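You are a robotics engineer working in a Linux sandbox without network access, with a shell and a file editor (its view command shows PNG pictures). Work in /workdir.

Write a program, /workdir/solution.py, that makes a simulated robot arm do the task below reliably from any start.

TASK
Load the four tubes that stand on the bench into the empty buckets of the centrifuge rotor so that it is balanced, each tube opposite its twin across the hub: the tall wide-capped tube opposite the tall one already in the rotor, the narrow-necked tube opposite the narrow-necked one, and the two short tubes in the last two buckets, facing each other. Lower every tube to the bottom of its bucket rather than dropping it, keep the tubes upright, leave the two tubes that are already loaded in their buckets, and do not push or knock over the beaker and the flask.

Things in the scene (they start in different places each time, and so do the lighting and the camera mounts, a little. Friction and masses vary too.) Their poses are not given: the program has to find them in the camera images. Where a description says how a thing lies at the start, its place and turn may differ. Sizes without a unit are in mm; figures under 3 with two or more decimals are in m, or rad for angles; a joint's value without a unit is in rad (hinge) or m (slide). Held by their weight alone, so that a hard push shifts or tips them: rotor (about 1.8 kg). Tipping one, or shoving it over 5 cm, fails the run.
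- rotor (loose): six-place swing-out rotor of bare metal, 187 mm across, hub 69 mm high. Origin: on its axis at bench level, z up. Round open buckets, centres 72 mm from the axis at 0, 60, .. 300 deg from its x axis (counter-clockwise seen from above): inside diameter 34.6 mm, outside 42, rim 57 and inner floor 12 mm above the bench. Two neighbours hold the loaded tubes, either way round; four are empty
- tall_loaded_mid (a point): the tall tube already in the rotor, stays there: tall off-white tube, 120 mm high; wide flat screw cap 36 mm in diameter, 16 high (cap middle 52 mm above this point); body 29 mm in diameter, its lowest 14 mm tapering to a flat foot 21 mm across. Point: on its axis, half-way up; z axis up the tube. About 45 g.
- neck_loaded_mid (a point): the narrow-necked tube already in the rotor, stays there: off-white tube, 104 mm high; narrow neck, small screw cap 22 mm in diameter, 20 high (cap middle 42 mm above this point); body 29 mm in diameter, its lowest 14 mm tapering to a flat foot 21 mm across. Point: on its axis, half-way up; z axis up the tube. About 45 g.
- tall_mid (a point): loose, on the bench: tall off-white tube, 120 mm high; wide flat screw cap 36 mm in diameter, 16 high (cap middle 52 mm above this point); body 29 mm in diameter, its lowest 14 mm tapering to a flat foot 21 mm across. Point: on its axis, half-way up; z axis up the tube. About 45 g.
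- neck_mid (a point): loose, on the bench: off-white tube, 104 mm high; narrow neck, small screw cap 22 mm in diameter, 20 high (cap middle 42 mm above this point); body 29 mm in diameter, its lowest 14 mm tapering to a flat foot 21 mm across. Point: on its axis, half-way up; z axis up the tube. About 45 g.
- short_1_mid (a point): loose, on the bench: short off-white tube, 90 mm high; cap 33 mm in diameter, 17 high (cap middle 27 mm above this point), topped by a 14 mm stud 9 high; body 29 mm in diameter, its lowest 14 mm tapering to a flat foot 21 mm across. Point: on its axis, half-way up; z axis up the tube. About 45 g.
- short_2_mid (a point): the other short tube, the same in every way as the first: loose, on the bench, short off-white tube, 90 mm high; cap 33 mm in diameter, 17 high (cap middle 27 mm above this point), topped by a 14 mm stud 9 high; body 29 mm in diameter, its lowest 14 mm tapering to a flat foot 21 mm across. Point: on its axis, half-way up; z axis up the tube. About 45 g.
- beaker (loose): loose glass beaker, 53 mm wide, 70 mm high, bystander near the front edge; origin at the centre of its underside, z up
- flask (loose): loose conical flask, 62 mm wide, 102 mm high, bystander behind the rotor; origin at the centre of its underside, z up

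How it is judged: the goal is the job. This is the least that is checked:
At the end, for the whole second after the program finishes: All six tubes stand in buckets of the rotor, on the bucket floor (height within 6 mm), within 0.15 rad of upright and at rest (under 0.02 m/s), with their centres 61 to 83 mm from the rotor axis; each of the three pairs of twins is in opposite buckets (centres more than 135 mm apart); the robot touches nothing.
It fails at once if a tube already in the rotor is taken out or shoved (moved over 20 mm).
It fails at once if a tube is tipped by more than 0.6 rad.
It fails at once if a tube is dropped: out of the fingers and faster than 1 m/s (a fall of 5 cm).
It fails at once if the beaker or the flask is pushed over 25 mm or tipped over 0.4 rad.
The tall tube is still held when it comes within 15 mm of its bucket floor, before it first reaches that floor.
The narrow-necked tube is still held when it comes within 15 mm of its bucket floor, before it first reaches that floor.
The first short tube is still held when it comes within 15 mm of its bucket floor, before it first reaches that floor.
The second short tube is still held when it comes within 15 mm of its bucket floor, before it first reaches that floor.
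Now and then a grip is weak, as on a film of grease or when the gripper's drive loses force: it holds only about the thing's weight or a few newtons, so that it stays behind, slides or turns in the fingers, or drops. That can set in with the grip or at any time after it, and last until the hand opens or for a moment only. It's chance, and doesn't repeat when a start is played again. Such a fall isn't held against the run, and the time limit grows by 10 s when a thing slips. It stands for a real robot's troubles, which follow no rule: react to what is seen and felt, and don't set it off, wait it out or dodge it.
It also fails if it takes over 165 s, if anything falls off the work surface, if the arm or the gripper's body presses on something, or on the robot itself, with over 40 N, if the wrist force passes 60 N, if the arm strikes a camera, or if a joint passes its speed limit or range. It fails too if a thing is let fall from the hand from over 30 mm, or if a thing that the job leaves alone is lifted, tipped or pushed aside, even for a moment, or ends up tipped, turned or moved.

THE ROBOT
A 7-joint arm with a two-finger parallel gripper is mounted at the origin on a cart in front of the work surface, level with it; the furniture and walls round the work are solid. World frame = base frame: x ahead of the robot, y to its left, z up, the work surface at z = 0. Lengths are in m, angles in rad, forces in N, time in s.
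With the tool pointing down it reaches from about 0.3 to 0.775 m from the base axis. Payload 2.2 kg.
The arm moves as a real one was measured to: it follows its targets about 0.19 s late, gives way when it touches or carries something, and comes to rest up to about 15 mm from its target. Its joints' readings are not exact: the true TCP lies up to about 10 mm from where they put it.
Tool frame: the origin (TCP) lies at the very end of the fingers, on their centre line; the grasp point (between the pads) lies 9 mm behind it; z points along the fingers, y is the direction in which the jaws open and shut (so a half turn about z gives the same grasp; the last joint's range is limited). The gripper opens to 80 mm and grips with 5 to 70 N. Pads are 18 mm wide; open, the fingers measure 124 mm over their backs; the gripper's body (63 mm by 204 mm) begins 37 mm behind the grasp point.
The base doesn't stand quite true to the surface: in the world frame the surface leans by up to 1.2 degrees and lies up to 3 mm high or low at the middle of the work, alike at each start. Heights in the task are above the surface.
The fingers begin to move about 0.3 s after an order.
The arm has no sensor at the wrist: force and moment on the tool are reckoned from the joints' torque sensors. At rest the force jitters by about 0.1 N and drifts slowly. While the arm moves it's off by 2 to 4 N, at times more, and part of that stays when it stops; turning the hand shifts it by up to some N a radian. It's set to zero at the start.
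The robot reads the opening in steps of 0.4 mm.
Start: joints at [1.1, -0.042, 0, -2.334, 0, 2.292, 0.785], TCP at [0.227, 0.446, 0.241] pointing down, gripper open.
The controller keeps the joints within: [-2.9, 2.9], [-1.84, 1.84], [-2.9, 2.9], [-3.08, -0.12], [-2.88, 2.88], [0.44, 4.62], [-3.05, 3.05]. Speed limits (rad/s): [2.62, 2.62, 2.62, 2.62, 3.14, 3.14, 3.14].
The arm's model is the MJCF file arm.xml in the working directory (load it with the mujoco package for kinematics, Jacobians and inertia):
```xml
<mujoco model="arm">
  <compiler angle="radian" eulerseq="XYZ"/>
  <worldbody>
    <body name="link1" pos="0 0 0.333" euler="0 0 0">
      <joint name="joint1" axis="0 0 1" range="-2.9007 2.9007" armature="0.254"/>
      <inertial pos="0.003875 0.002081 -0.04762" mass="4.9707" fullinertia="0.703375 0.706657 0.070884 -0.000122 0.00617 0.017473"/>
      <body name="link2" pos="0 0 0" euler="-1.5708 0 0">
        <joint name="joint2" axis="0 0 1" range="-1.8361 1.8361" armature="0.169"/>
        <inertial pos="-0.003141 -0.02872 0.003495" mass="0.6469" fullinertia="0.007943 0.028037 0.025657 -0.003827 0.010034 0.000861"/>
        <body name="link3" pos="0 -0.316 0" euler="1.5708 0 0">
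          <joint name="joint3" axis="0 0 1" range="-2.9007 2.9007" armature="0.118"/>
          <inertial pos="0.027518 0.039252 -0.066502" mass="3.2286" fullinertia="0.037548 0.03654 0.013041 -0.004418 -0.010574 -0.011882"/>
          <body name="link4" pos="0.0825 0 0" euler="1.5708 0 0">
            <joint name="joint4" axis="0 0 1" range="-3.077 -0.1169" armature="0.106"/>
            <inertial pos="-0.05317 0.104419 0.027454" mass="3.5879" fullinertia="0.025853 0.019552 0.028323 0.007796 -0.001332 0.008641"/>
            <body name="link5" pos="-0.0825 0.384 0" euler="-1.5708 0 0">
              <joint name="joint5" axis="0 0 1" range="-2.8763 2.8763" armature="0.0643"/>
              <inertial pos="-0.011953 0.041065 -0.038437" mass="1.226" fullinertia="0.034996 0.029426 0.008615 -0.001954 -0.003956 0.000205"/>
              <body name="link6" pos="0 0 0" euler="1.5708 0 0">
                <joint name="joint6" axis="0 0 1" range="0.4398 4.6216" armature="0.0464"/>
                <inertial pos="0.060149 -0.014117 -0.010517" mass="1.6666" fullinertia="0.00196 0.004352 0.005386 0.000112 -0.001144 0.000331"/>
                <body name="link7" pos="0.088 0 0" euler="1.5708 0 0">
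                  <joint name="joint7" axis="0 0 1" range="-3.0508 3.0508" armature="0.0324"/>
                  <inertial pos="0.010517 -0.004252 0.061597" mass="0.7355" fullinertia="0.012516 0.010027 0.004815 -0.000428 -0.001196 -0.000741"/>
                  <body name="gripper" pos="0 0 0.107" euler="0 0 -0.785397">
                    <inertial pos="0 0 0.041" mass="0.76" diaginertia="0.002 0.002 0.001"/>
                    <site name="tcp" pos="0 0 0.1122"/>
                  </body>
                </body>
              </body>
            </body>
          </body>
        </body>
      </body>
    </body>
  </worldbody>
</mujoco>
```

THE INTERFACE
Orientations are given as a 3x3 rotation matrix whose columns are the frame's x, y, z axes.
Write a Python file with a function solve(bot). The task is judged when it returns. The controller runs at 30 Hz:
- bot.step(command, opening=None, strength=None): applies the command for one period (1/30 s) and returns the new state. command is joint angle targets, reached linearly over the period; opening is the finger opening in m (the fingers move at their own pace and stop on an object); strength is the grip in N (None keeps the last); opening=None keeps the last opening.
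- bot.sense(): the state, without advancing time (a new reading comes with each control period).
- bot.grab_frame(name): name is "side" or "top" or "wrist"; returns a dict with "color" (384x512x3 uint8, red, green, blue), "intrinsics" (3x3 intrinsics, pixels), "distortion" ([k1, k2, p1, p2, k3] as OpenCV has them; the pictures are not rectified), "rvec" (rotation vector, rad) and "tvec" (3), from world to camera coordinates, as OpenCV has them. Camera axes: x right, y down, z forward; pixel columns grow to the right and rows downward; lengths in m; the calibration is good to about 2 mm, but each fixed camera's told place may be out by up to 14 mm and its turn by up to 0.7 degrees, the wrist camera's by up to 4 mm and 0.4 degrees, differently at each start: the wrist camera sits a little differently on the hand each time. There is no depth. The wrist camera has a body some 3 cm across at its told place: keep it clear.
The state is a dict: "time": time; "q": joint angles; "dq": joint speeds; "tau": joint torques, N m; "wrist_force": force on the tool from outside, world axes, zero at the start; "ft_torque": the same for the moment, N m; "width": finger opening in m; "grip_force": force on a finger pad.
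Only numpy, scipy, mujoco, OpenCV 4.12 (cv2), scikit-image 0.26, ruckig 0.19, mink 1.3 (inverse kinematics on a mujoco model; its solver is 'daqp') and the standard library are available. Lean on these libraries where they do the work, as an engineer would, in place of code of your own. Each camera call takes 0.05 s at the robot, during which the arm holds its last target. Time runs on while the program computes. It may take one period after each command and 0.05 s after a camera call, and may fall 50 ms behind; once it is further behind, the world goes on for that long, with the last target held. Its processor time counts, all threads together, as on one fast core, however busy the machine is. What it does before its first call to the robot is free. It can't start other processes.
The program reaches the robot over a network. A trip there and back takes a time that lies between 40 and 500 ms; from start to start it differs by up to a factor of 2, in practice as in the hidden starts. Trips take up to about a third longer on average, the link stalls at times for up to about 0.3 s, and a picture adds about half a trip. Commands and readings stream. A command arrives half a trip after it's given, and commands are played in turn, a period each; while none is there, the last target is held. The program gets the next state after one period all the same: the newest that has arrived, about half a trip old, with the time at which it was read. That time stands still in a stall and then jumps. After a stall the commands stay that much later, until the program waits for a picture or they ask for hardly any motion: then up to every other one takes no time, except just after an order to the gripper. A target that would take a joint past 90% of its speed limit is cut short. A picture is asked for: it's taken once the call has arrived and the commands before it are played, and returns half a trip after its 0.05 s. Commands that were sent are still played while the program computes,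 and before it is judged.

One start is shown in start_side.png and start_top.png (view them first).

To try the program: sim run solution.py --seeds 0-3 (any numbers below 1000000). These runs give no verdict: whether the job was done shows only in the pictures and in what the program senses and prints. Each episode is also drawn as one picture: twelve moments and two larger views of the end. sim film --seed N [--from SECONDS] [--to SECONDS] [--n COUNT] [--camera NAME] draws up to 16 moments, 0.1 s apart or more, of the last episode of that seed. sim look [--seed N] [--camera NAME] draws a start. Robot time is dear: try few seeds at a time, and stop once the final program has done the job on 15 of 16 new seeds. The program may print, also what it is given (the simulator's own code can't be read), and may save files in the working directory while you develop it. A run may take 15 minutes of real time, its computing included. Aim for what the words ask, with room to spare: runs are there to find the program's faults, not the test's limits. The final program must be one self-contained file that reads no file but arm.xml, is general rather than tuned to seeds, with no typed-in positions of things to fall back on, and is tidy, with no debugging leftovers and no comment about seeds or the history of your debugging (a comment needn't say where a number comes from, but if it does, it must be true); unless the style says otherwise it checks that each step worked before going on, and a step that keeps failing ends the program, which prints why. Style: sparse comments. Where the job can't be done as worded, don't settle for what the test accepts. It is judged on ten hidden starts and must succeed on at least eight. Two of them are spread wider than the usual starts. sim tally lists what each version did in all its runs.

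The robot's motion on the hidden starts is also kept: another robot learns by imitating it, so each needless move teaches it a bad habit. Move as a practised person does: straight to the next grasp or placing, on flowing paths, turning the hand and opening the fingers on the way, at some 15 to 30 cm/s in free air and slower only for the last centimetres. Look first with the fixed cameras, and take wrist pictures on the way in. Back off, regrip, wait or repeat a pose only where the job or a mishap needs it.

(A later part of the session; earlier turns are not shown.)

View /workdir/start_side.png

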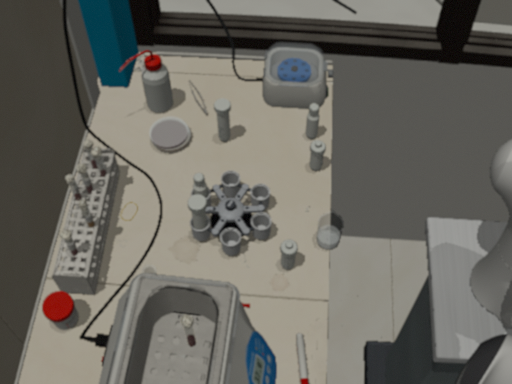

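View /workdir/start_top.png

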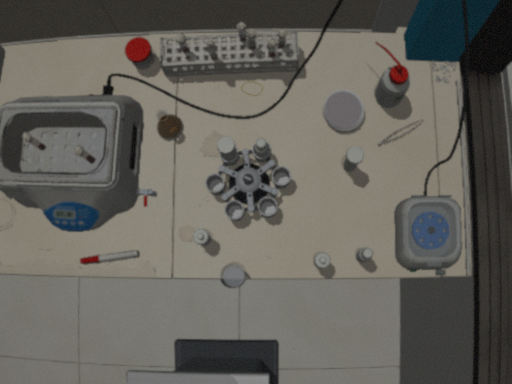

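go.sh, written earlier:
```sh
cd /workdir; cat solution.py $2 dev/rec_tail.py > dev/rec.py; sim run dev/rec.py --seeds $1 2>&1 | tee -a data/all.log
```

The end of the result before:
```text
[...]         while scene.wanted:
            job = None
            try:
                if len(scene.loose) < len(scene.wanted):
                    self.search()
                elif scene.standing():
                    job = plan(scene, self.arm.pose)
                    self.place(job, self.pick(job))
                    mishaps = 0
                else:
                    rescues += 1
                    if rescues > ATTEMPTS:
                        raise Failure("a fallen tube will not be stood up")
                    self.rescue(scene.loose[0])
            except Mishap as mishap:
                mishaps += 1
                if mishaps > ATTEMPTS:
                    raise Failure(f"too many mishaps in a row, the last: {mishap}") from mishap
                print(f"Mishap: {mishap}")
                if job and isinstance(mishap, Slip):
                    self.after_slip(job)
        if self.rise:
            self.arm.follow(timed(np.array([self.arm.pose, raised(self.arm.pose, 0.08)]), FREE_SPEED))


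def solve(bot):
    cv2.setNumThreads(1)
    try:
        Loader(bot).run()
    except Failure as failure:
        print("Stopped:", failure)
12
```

```bash
cd /workdir && sed -n 1,420p solution.py
```

```bash
cd /workdir && sed -n 420,800p solution.py
```

```bash
cd /workdir && sed -n 800,1200p solution.py; cat dev/go.sh dev/drop.py; ls dev; sim tally | tail -40
```

```text
"""Load four tubes into a centrifuge rotor, each opposite its twin.

The fixed cameras give the layout. One wrist picture above each tube and one above each
bucket give the last millimetres. Everything is found by matching known outlines to edges.
"""
import copy
import itertools
from collections import deque, namedtuple
from dataclasses import dataclass, field

import cv2
import mink
import mujoco
import numpy as np
import ruckig
from scipy import ndimage
from scipy.spatial.transform import Rotation

MM = 1e-3
DT = 1 / 30
UP = np.array([0.0, 0.0, 1.0])
SIDEWAYS = np.array([1.0, 1.0, 0.0])
EYE3 = np.eye(3)

# Profiles are (radius, height) from the foot up; grip is the height at which the pads close.
@dataclass(frozen=True, eq=False)
class Kind:
    name: str
    profile: np.ndarray
    height: float
    cap_radius: float
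    grip: float


def make_kind(name, upper_profile, height, cap_radius, grip):
    profile = np.array([(10.5, 0), (14.5, 14), *upper_profile]) * MM
    return Kind(name, profile, height * MM, cap_radius * MM, grip * MM)


TALL = make_kind("tall", [(14.5, 104), (18, 104), (18, 119)], 120, 18, 110)
NECK = make_kind("narrow-necked", [(14.5, 73), (9, 81), (9, 85), (11, 85), (11, 102.3)], 104, 11, 92)
SHORT = make_kind("short", [(14.5, 64), (16.5, 64), (16.5, 79.4), (6.9, 81.5), (6.9, 89.3)], 90, 16.5, 71)
KINDS = (TALL, NECK, SHORT)
BODY_RADIUS, CAP_RIBS = 0.0145, 0.0008
BUCKET_CIRCLE, BUCKET_LIP, BUCKET_FLOOR = 0.072, 0.060, 0.012

# Obstacles are rows of (x, y, half length, half width, corner radius, top).
FURNITURE = np.array([
    (0.640, 0.310, 0.115, 0.165, 0.020, 0.210),  # water bath
    (0.500, 0.270, 0.020, 0.050, 0.030, 0.175),  # its control panel
    (0.535, 0.110, 0.010, 0.020, 0.008, 0.075),  # its tap
    (0.460, -0.530, 0.055, 0.050, 0.025, 0.110),  # mini centrifuge
    (0.780, -0.450, 0.000, 0.000, 0.040, 0.190),  # wash bottle
])
BENCH = (0.65, 0.0, 0.3, 0.7, 0.0, 0.0)
GRID_STEP = 0.004
BENCH_GRID = np.stack(np.meshgrid(np.arange(0.33, 0.75, GRID_STEP), np.arange(-0.46, 0.135, GRID_STEP),
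                                  [0.0], indexing="ij"), -1)[:, :, 0]

GRASP_DEPTH = 0.009
GRIP_FORCE = 25.0
FINGER_GAP = 0.012
# Edges of one pad as the wrist camera sees them with the jaws fully open, in the tool frame.
PAD_EDGES = MM * np.array([
    [(8.0, 39.3, -6.7), (8.0, 48.9, -6.6)], [(8.0, 48.9, -6.9), (8.0, 48.8, -20.2)],
    [(8.0, 47.7, -20.8), (-9.7, 50.3, -15.9)], [(-1.2, 35.8, -13.7), (-1.2, 37.8, -7.4)]])

FREE_SPEED, SLANT_SPEED, NEAR_SPEED, BUCKET_SPEED, TOUCH_SPEED = 0.28, 0.17, 0.15, 0.06, 0.018
TURN_RADIUS, TILT_RADIUS = 0.15, 0.4
ATTEMPTS = 4


class Failure(Exception):
    """The job cannot go on."""


class Mishap(Exception):
    """A step went wrong and may be tried again."""


class Slip(Mishap):
    """A tube has left the fingers."""


def unit(angle):
    return np.array([np.cos(angle), np.sin(angle), 0.0])


def rotation(rotvec):
    return Rotation.from_rotvec(rotvec).as_matrix()


def distance_xy(a, b):
    return np.linalg.norm((np.asarray(a) - b)[..., :2], axis=-1)


def lattice(x, y, z, step):
    axes = [step * np.arange(-round(r / step), round(r / step) + 1) for r in (x, y, z)]
    return np.stack(np.meshgrid(*axes), -1).reshape(-1, 3)


# ---------------------------------------------------------------- outlines

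class Edges(namedtuple("Edges", "points tangents polarity")):
    """Points on an outline; polarity > 0 where the left of the tangent should be the brighter side."""

    @staticmethod
    def join(parts):
        return Edges(*map(np.concatenate, zip(*parts)))

    def where(self, mask):
        return Edges(*(a[mask] for a in self))

    def placed(self, position, turn=EYE3):
        return Edges(self.points @ turn.T + position, self.tangents @ turn.T, self.polarity)


def circle(radius, height, step, polarity=0.0):
    angle = np.linspace(0, 2 * np.pi, max(8, int(2 * np.pi * radius / step)), endpoint=False)
    out = np.c_[np.cos(angle), np.sin(angle), 0 * angle]
    return Edges(radius * out + height * UP, out[:, [1, 0, 2]] * [-1, 1, 0], np.full(len(out), polarity))


def line(a, b, count, polarity):
    share = (np.arange(count)[:, None] + 0.5) / max(count, 1)
    return Edges(a + share * (b - a), np.tile((b - a) / np.linalg.norm(b - a), (count, 1)), np.full(count, polarity))


def hidden_by(profile, points, eye):
    """Which points a solid of revolution hides from the eye, all in the solid's frame."""
    rays = eye - points
    rays /= np.linalg.norm(rays, axis=1, keepdims=True)
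    probes = points[:, None] + rays[:, None] * (0.15 * np.linspace(0.1, 1, 24) ** 2)[:, None]
    radius = np.interp(probes[..., 2], profile[:, 1], profile[:, 0], left=0, right=0)
    return (np.hypot(probes[..., 0], probes[..., 1]) < radius - 0.2 * MM).any(1)


def tube_outline(kind, grip_point, turn, eye, step):
    """The visible edges of a tube. When it stands, its upward faces are light and its walls dark."""
    foot = grip_point - kind.grip * turn[:, 2]
    eye = (eye - foot) @ turn
    profile = kind.profile
    faces = np.diff(np.vstack([(0, 0), profile, (0, profile[-1, 1])]), axis=0)
    parts = []
    for i, (radius, height) in enumerate(profile):
        below, above = faces[i], faces[i + 1]
        ring = circle(radius, height, step)
        sight = eye - ring.points
        sight = np.c_[-sight[:, 2], (sight[:, :2] * ring.points[:, :2]).sum(1) / radius]
        sees_below, sees_above = sight @ below > 0, sight @ above > 0
        if i < 2:
            ring.polarity[:] = -0.5
            parts.append(ring.where(sees_below != sees_above))
        elif below[0] == 0 and above[0] < 0:
            ring.polarity[:] = np.where(sees_below, 1.5, 0.3)
            parts.append(ring)
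        elif radius < BODY_RADIUS and (below[1] == 0 or i == len(profile) - 2):
            ring.polarity[:] = -1.5
            parts.append(ring.where(sees_above))
    bearing = np.arctan2(eye[1], eye[0])
    for (r0, z0), (r1, z1) in zip(profile[:-1], profile[1:]):
        cosine = (r0 + (r1 - r0) * (eye[2] - z0) / (z1 - z0)) / np.hypot(*eye[:2]) if z1 > z0 else 1
        for side in (1, -1) if abs(cosine) < 1 else ():
            out = unit(bearing + side * np.arccos(cosine))
            ribs = CAP_RIBS * (r0 == r1 == kind.cap_radius)
            a, b = ((r0 + ribs) * out + z0 * UP, (r1 + ribs) * out + z1 * UP)[::side]
            sight = (eye - a) / np.linalg.norm(eye - a)
            length = np.sqrt(max((b - a) @ (b - a) - ((b - a) @ sight) ** 2, 0))
            parts.append(line(a, b, round(length / step), -0.5))
    edges = Edges.join(parts)
    if turn[2, 2] < 0.5:
        edges.polarity[:] = 0
    return edges.where(~hidden_by(profile, edges.points, eye)).placed(foot, turn)


def rim_outline(step, outer=0.0209, inner=0.0186):
    return Edges.join([circle(outer, BUCKET_LIP, step, 0.5), circle(inner, BUCKET_LIP, step, -1.0)])


def blurred_rim_outline(step):
    return rim_outline(step, 0.0218, 0.0170)


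def rotor_outline(rim):
    return Edges.join([rim.placed(BUCKET_CIRCLE * unit(k * np.pi / 3)) for k in range(6)])


def pad_outline():
    return Edges.join([line(*(edge * [1, side, 1])[::side], 14, 1.0) for side in (1, -1) for edge in PAD_EDGES])


# ---------------------------------------------------------------- pictures

class View:
    """A calibrated picture, reduced to its edges."""

    def __init__(self, frame, faint):
        self.intrinsics = np.asarray(frame["intrinsics"])
        self.k1 = frame["distortion"][0]
        self.turn = rotation(np.ravel(frame["rvec"]))
        self.eye = -self.turn.T @ np.ravel(frame["tvec"])
        image = cv2.GaussianBlur(frame["color"].astype(np.float32), (0, 0), 0.6)
        gx, gy = cv2.Scharr(image, -1, 1, 0, scale=1 / 32), cv2.Scharr(image, -1, 0, 1, scale=1 / 32)
        mean = np.full((1, 3), 1 / 3, np.float32)
        xx, xy, yy, gx, gy = (cv2.transform(a, mean) for a in (gx * gx, gx * gy, gy * gy, gx, gy))
        energy = xx + yy
        norm = (energy + np.sqrt(energy * cv2.GaussianBlur(energy, (0, 0), 2.0))) / 2 + faint ** 2
        self.tensor = cv2.merge([xx, xy, yy])
        self.field = cv2.merge([(xx - yy) / norm, 2 * xy / norm, gx / np.sqrt(norm), gy / np.sqrt(norm)])
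        self.blurred_field = cv2.GaussianBlur(self.field, (0, 0), 1.2)

    def erase(self, points):
        """Forget the edges at these points, which something else accounts for."""
        mask = np.ones(self.field.shape[:2], np.float32)
        for pixel in np.rint(self.project(points)).astype(int):
            cv2.circle(mask, pixel.tolist(), 3, 0, -1)
        for image in (self.field, self.blurred_field, self.tensor):
            image *= mask[..., None]

    def without(self, earlier):
        """This view less the edges that the same camera showed before."""
        view = copy.copy(self)
        view.field = self.field - earlier.field
        return view

    def project(self, points):
        x, y, z = np.moveaxis((points - self.eye) @ self.turn.T, -1, 0)
        x, y = x / z, y / z
        scale = self.intrinsics[0, 0] * (1 + self.k1 * np.minimum(x * x + y * y, 1.0))
        return np.stack([x * scale + self.intrinsics[0, 2], y * scale + self.intrinsics[1, 2]], -1)

    def in_frame(self, points):
        pixels = self.project(points)
        return ((pixels > 3) & (pixels < np.array(self.field.shape[1::-1]) - 4)).all(-1)

    def normals(self, edges):
        along = self.project(edges.points + 1e-4 * edges.tangents) - self.project(edges.points)
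        return along[:, ::-1] * [1, -1] / (np.linalg.norm(along, axis=1, keepdims=True) + 1e-12)

    def support(self, edges, shifts, blurred=False):
        """How well the picture bears out the outline at each shift: 0 by chance, about 1 when it is there."""
        if not len(edges.points):
            return np.zeros(len(shifts))
        n = self.normals(edges)
        weights = np.c_[n[:, 0] ** 2 - n[:, 1] ** 2, 2 * n[:, 0] * n[:, 1], edges.polarity[:, None] * n]
        pixels = self.project(edges.points + shifts[:, None]).astype(np.float32)
        samples = cv2.remap(self.blurred_field if blurred else self.field, pixels, None, cv2.INTER_LINEAR).reshape(len(shifts), -1)
        return samples @ weights.astype(np.float32).ravel() / len(n)

    def search(self, edges, shifts, step, toll=0.0):
        """The best of the shifts, refined to a third of their step, and its score less a toll per metre."""
        for blurred in (True, False):
            scores = self.support(edges, shifts, blurred) - toll * np.linalg.norm(shifts, axis=1)
            best = shifts[np.argsort(-scores)[:8]]
            shifts = (best[:, None] + lattice(1, 1, 1, 1) * step / 3).reshape(-1, 3)
        return best[0], scores.max()

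    def sweep(self, outline_at, tile=26):
        scores = np.zeros(BENCH_GRID.shape[:2], np.float32)
        for i, j in itertools.product(*(range(0, n, tile) for n in scores.shape)):
            cells = BENCH_GRID[i:i + tile, j:j + tile]
            middle = cells.mean((0, 1))
            found = self.support(outline_at(middle), (cells - middle).reshape(-1, 3))
            scores[i:i + tile, j:j + tile] = found.reshape(cells.shape[:2])
        return scores

    def nearest_edges(self, pixels, normals, polarity, reach):
        steps = np.arange(-reach - 1.0, reach + 2.0)
        probes = (pixels[:, None] + steps[:, None] * normals[:, None]).astype(np.float32)
        xx, xy, yy = np.moveaxis(cv2.remap(self.tensor, probes, None, cv2.INTER_LINEAR), -1, 0)
        nx, ny = normals[:, :1], normals[:, 1:]
        across = np.maximum(xx * nx * nx + 2 * xy * nx * ny + yy * ny * ny, 0)
        slope = np.sqrt(across)
        left, mid, right = slope[:, :-2], slope[:, 1:-1], slope[:, 2:]
        peak = (mid >= left) & (mid > right)
        weight = peak * ((across / (xx + yy + 1e-6)) ** 3 * across / (across + 2.0))[:, 1:-1]
        rising = (cv2.remap(self.field, probes, None, cv2.INTER_LINEAR)[:, 1:-1, 2:] * normals[:, None]).sum(-1)
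        weight *= np.where((np.abs(polarity[:, None]) >= 1) & (rising * polarity[:, None] < 0), 0.15, 1)
        offset = steps[1:-1] + peak * (left - right) / np.minimum(2 * (left - 2 * mid + right), -1e-6)
        best = np.arange(len(pixels)), np.argmax(weight * mid ** 0.2 * np.exp(-(offset / reach) ** 2 / 2), 1)
        return offset[best], weight[best]

    def fit(self, outline_at, position, turn, spread, reaches=(3, 2, 2), axes=EYE3):
        """Refine a pose, with a prior of the given spread along and about the axes. Returns it and the share matched."""
        prior = np.asarray(spread, float) ** -2
        moved, matched = np.zeros(6), 0.0
        for reach in reaches:
            edges = outline_at(position, turn)
            if len(edges.points) < 12:
                return position, turn, 0.0
            pixels, normals = self.project(edges.points), self.normals(edges)
            offset, weight = self.nearest_edges(pixels, normals, edges.polarity, reach)
            motions = [*axes.T, *(np.cross(axis, edges.points - position) for axis in axes.T)]
            jacobian = np.stack([((self.project(edges.points + 1e-5 * m) - pixels) * normals).sum(1) / 1e-5
                                 for m in motions], 1)
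            change = np.zeros(6)
            for _ in range(4):
                robust = weight / 4 / (1 + ((offset - jacobian @ change) / (0.4 * reach)) ** 2) ** 2
                change = np.linalg.solve(jacobian.T @ (robust[:, None] * jacobian) + np.diag(prior),
                                         jacobian.T @ (robust * offset) - prior * moved)
            moved += change
            position, turn = position + axes @ change[:3], rotation(axes @ change[3:]) @ turn
            matched = np.mean((weight > 0.2) & (np.abs(offset - jacobian @ change) < 1.5))
        return position, turn, matched


# ---------------------------------------------------------------- the scene

@dataclass(eq=False)
class Tube:
    kind: Kind
    grip_point: np.ndarray
    turn: np.ndarray = field(default_factory=lambda: EYE3)

    @property
    def foot(self):
        return self.grip_point - self.kind.grip * self.turn[:, 2]

    @property
    def upright(self):
        return self.turn[2, 2] > 0.5

    def at(self, height):
        return self.foot + height * self.turn[:, 2]

    def obstacle(self):
        if self.upright:
            return (*self.grip_point[:2], 0, 0, max(self.kind.cap_radius, BODY_RADIUS), self.foot[2] + self.kind.height)
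        middle = self.at(self.kind.height / 2)
        return (*middle[:2], 0, 0, self.kind.height / 2, middle[2] + 0.02)

    def seen_in(self, frame_position, frame_turn):
        return Tube(self.kind, (self.grip_point - frame_position) @ frame_turn, frame_turn.T @ self.turn)

    def placed(self, frame_position, frame_turn):
        return Tube(self.kind, frame_position + frame_turn @ self.grip_point, frame_turn @ self.turn)

    def hides(self, points, eye):
        return hidden_by(self.kind.profile + [MM, 0], (points - self.foot) @ self.turn, (eye - self.foot) @ self.turn)


def lying(kind, under_middle, heading):
    """A tube on its side, its cap pointing along the heading."""
    slope = 0.04 * (kind.cap_radius > BODY_RADIUS)
    turn = rotation(heading * UP) @ rotation([0, np.pi / 2 - slope, 0])
    middle = under_middle + (BODY_RADIUS + slope * (kind.height / 2 - 0.014)) * UP
    return Tube(kind, middle + (kind.grip - kind.height / 2) * turn[:, 2], turn)


@dataclass
class Scene:
    hub: np.ndarray
    rotor_turn: np.ndarray
    loaded: dict = field(default_factory=dict)
    wanted: dict = field(default_factory=dict)
    loose: list = field(default_factory=list)
    glassware: np.ndarray = field(default_factory=lambda: np.zeros((0, 6)))
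    doubt: float = 0.028

    def bucket(self, index):
        return self.hub + self.rotor_turn @ (BUCKET_CIRCLE * unit(index * np.pi / 3) + BUCKET_FLOOR * UP)

    def seated(self, index, kind):
        return Tube(kind, self.bucket(index) + kind.grip * UP)

    def fill(self, index):
        self.loaded[index] = self.wanted.pop(index)

    def standing(self):
        return [tube for tube in self.loose if tube.upright]

    def loaded_tubes(self):
        return [self.seated(*item) for item in self.loaded.items()]

    def fixtures(self):
        rotor = [(*self.hub[:2], 0, 0, 0.094, self.hub[2] + BUCKET_LIP), (*self.hub[:2], 0, 0, 0.020, self.hub[2] + 0.069)]
        furniture = FURNITURE + [0, 0, 0, 0, self.doubt, 0]
        return np.vstack([furniture, self.glassware, rotor, *(t.obstacle() for t in self.loaded_tubes())])

    def obstacles(self):
        return np.vstack([self.fixtures(), *(t.obstacle() for t in self.loose)])

    def anchor(self, shift):
        """Carry the first wrist sighting's correction over to all that the fixed cameras found."""
        if self.doubt:
            self.hub = self.hub + shift
            self.glassware[:, :2] += shift[:2]
            for tube in self.loose:
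                tube.grip_point = tube.grip_point + shift
            self.doubt = 0.0


def find_rotor(view):
    rim = blurred_rim_outline(0.008)
    rims = view.sweep(rim.placed)
    best = -np.inf, None, None
    for angle in np.radians(np.arange(0, 60, 2)):
        cells = [BUCKET_CIRCLE / GRID_STEP * unit(angle + k * np.pi / 3) for k in range(6)]
        total = sum(cv2.warpAffine(rims, np.array([[1, 0, -y], [0, 1, -x]]), rims.shape[::-1]) for x, y, _ in cells) / 6
        if total.max() > best[0]:
            best = total.max(), BENCH_GRID.reshape(-1, 3)[total.argmax()], angle
    if best[0] < 0.25:
        raise Failure("the rotor is not to be seen")
    spread = [0.005, 0.005, 1e-5, 1e-5, 1e-5, 0.03]
    return view.fit(rotor_outline(blurred_rim_outline(0.005)).placed, best[1], rotation(best[2] * UP), spread, (2, 2))[:2]


def sighting(views, tube, others=(), above=-np.inf):
    """Best place and score of a tube near where it is expected, the views being allowed to disagree a little."""
    shifts, total = lattice(0.008, 0.008, 0, 0.002), 0
    for view, slack in zip(views, (1, 3)):
        edges = tube_outline(tube.kind, tube.grip_point, tube.turn, view.eye, 0.003)
        seen = edges.points[:, 2] > above
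        for other in others:
            seen &= ~other.hides(edges.points, view.eye)
        share = max(seen.sum() / np.sum(edges.points[:, 2] > above), 0.01)
        scores = ndimage.maximum_filter(view.support(edges.where(seen), shifts).reshape(9, 9), slack).ravel()
        total = total + (share * scores + (1 - share) * 0.5) / len(views)
    return tube.grip_point + shifts[total.argmax()], total.max()
```

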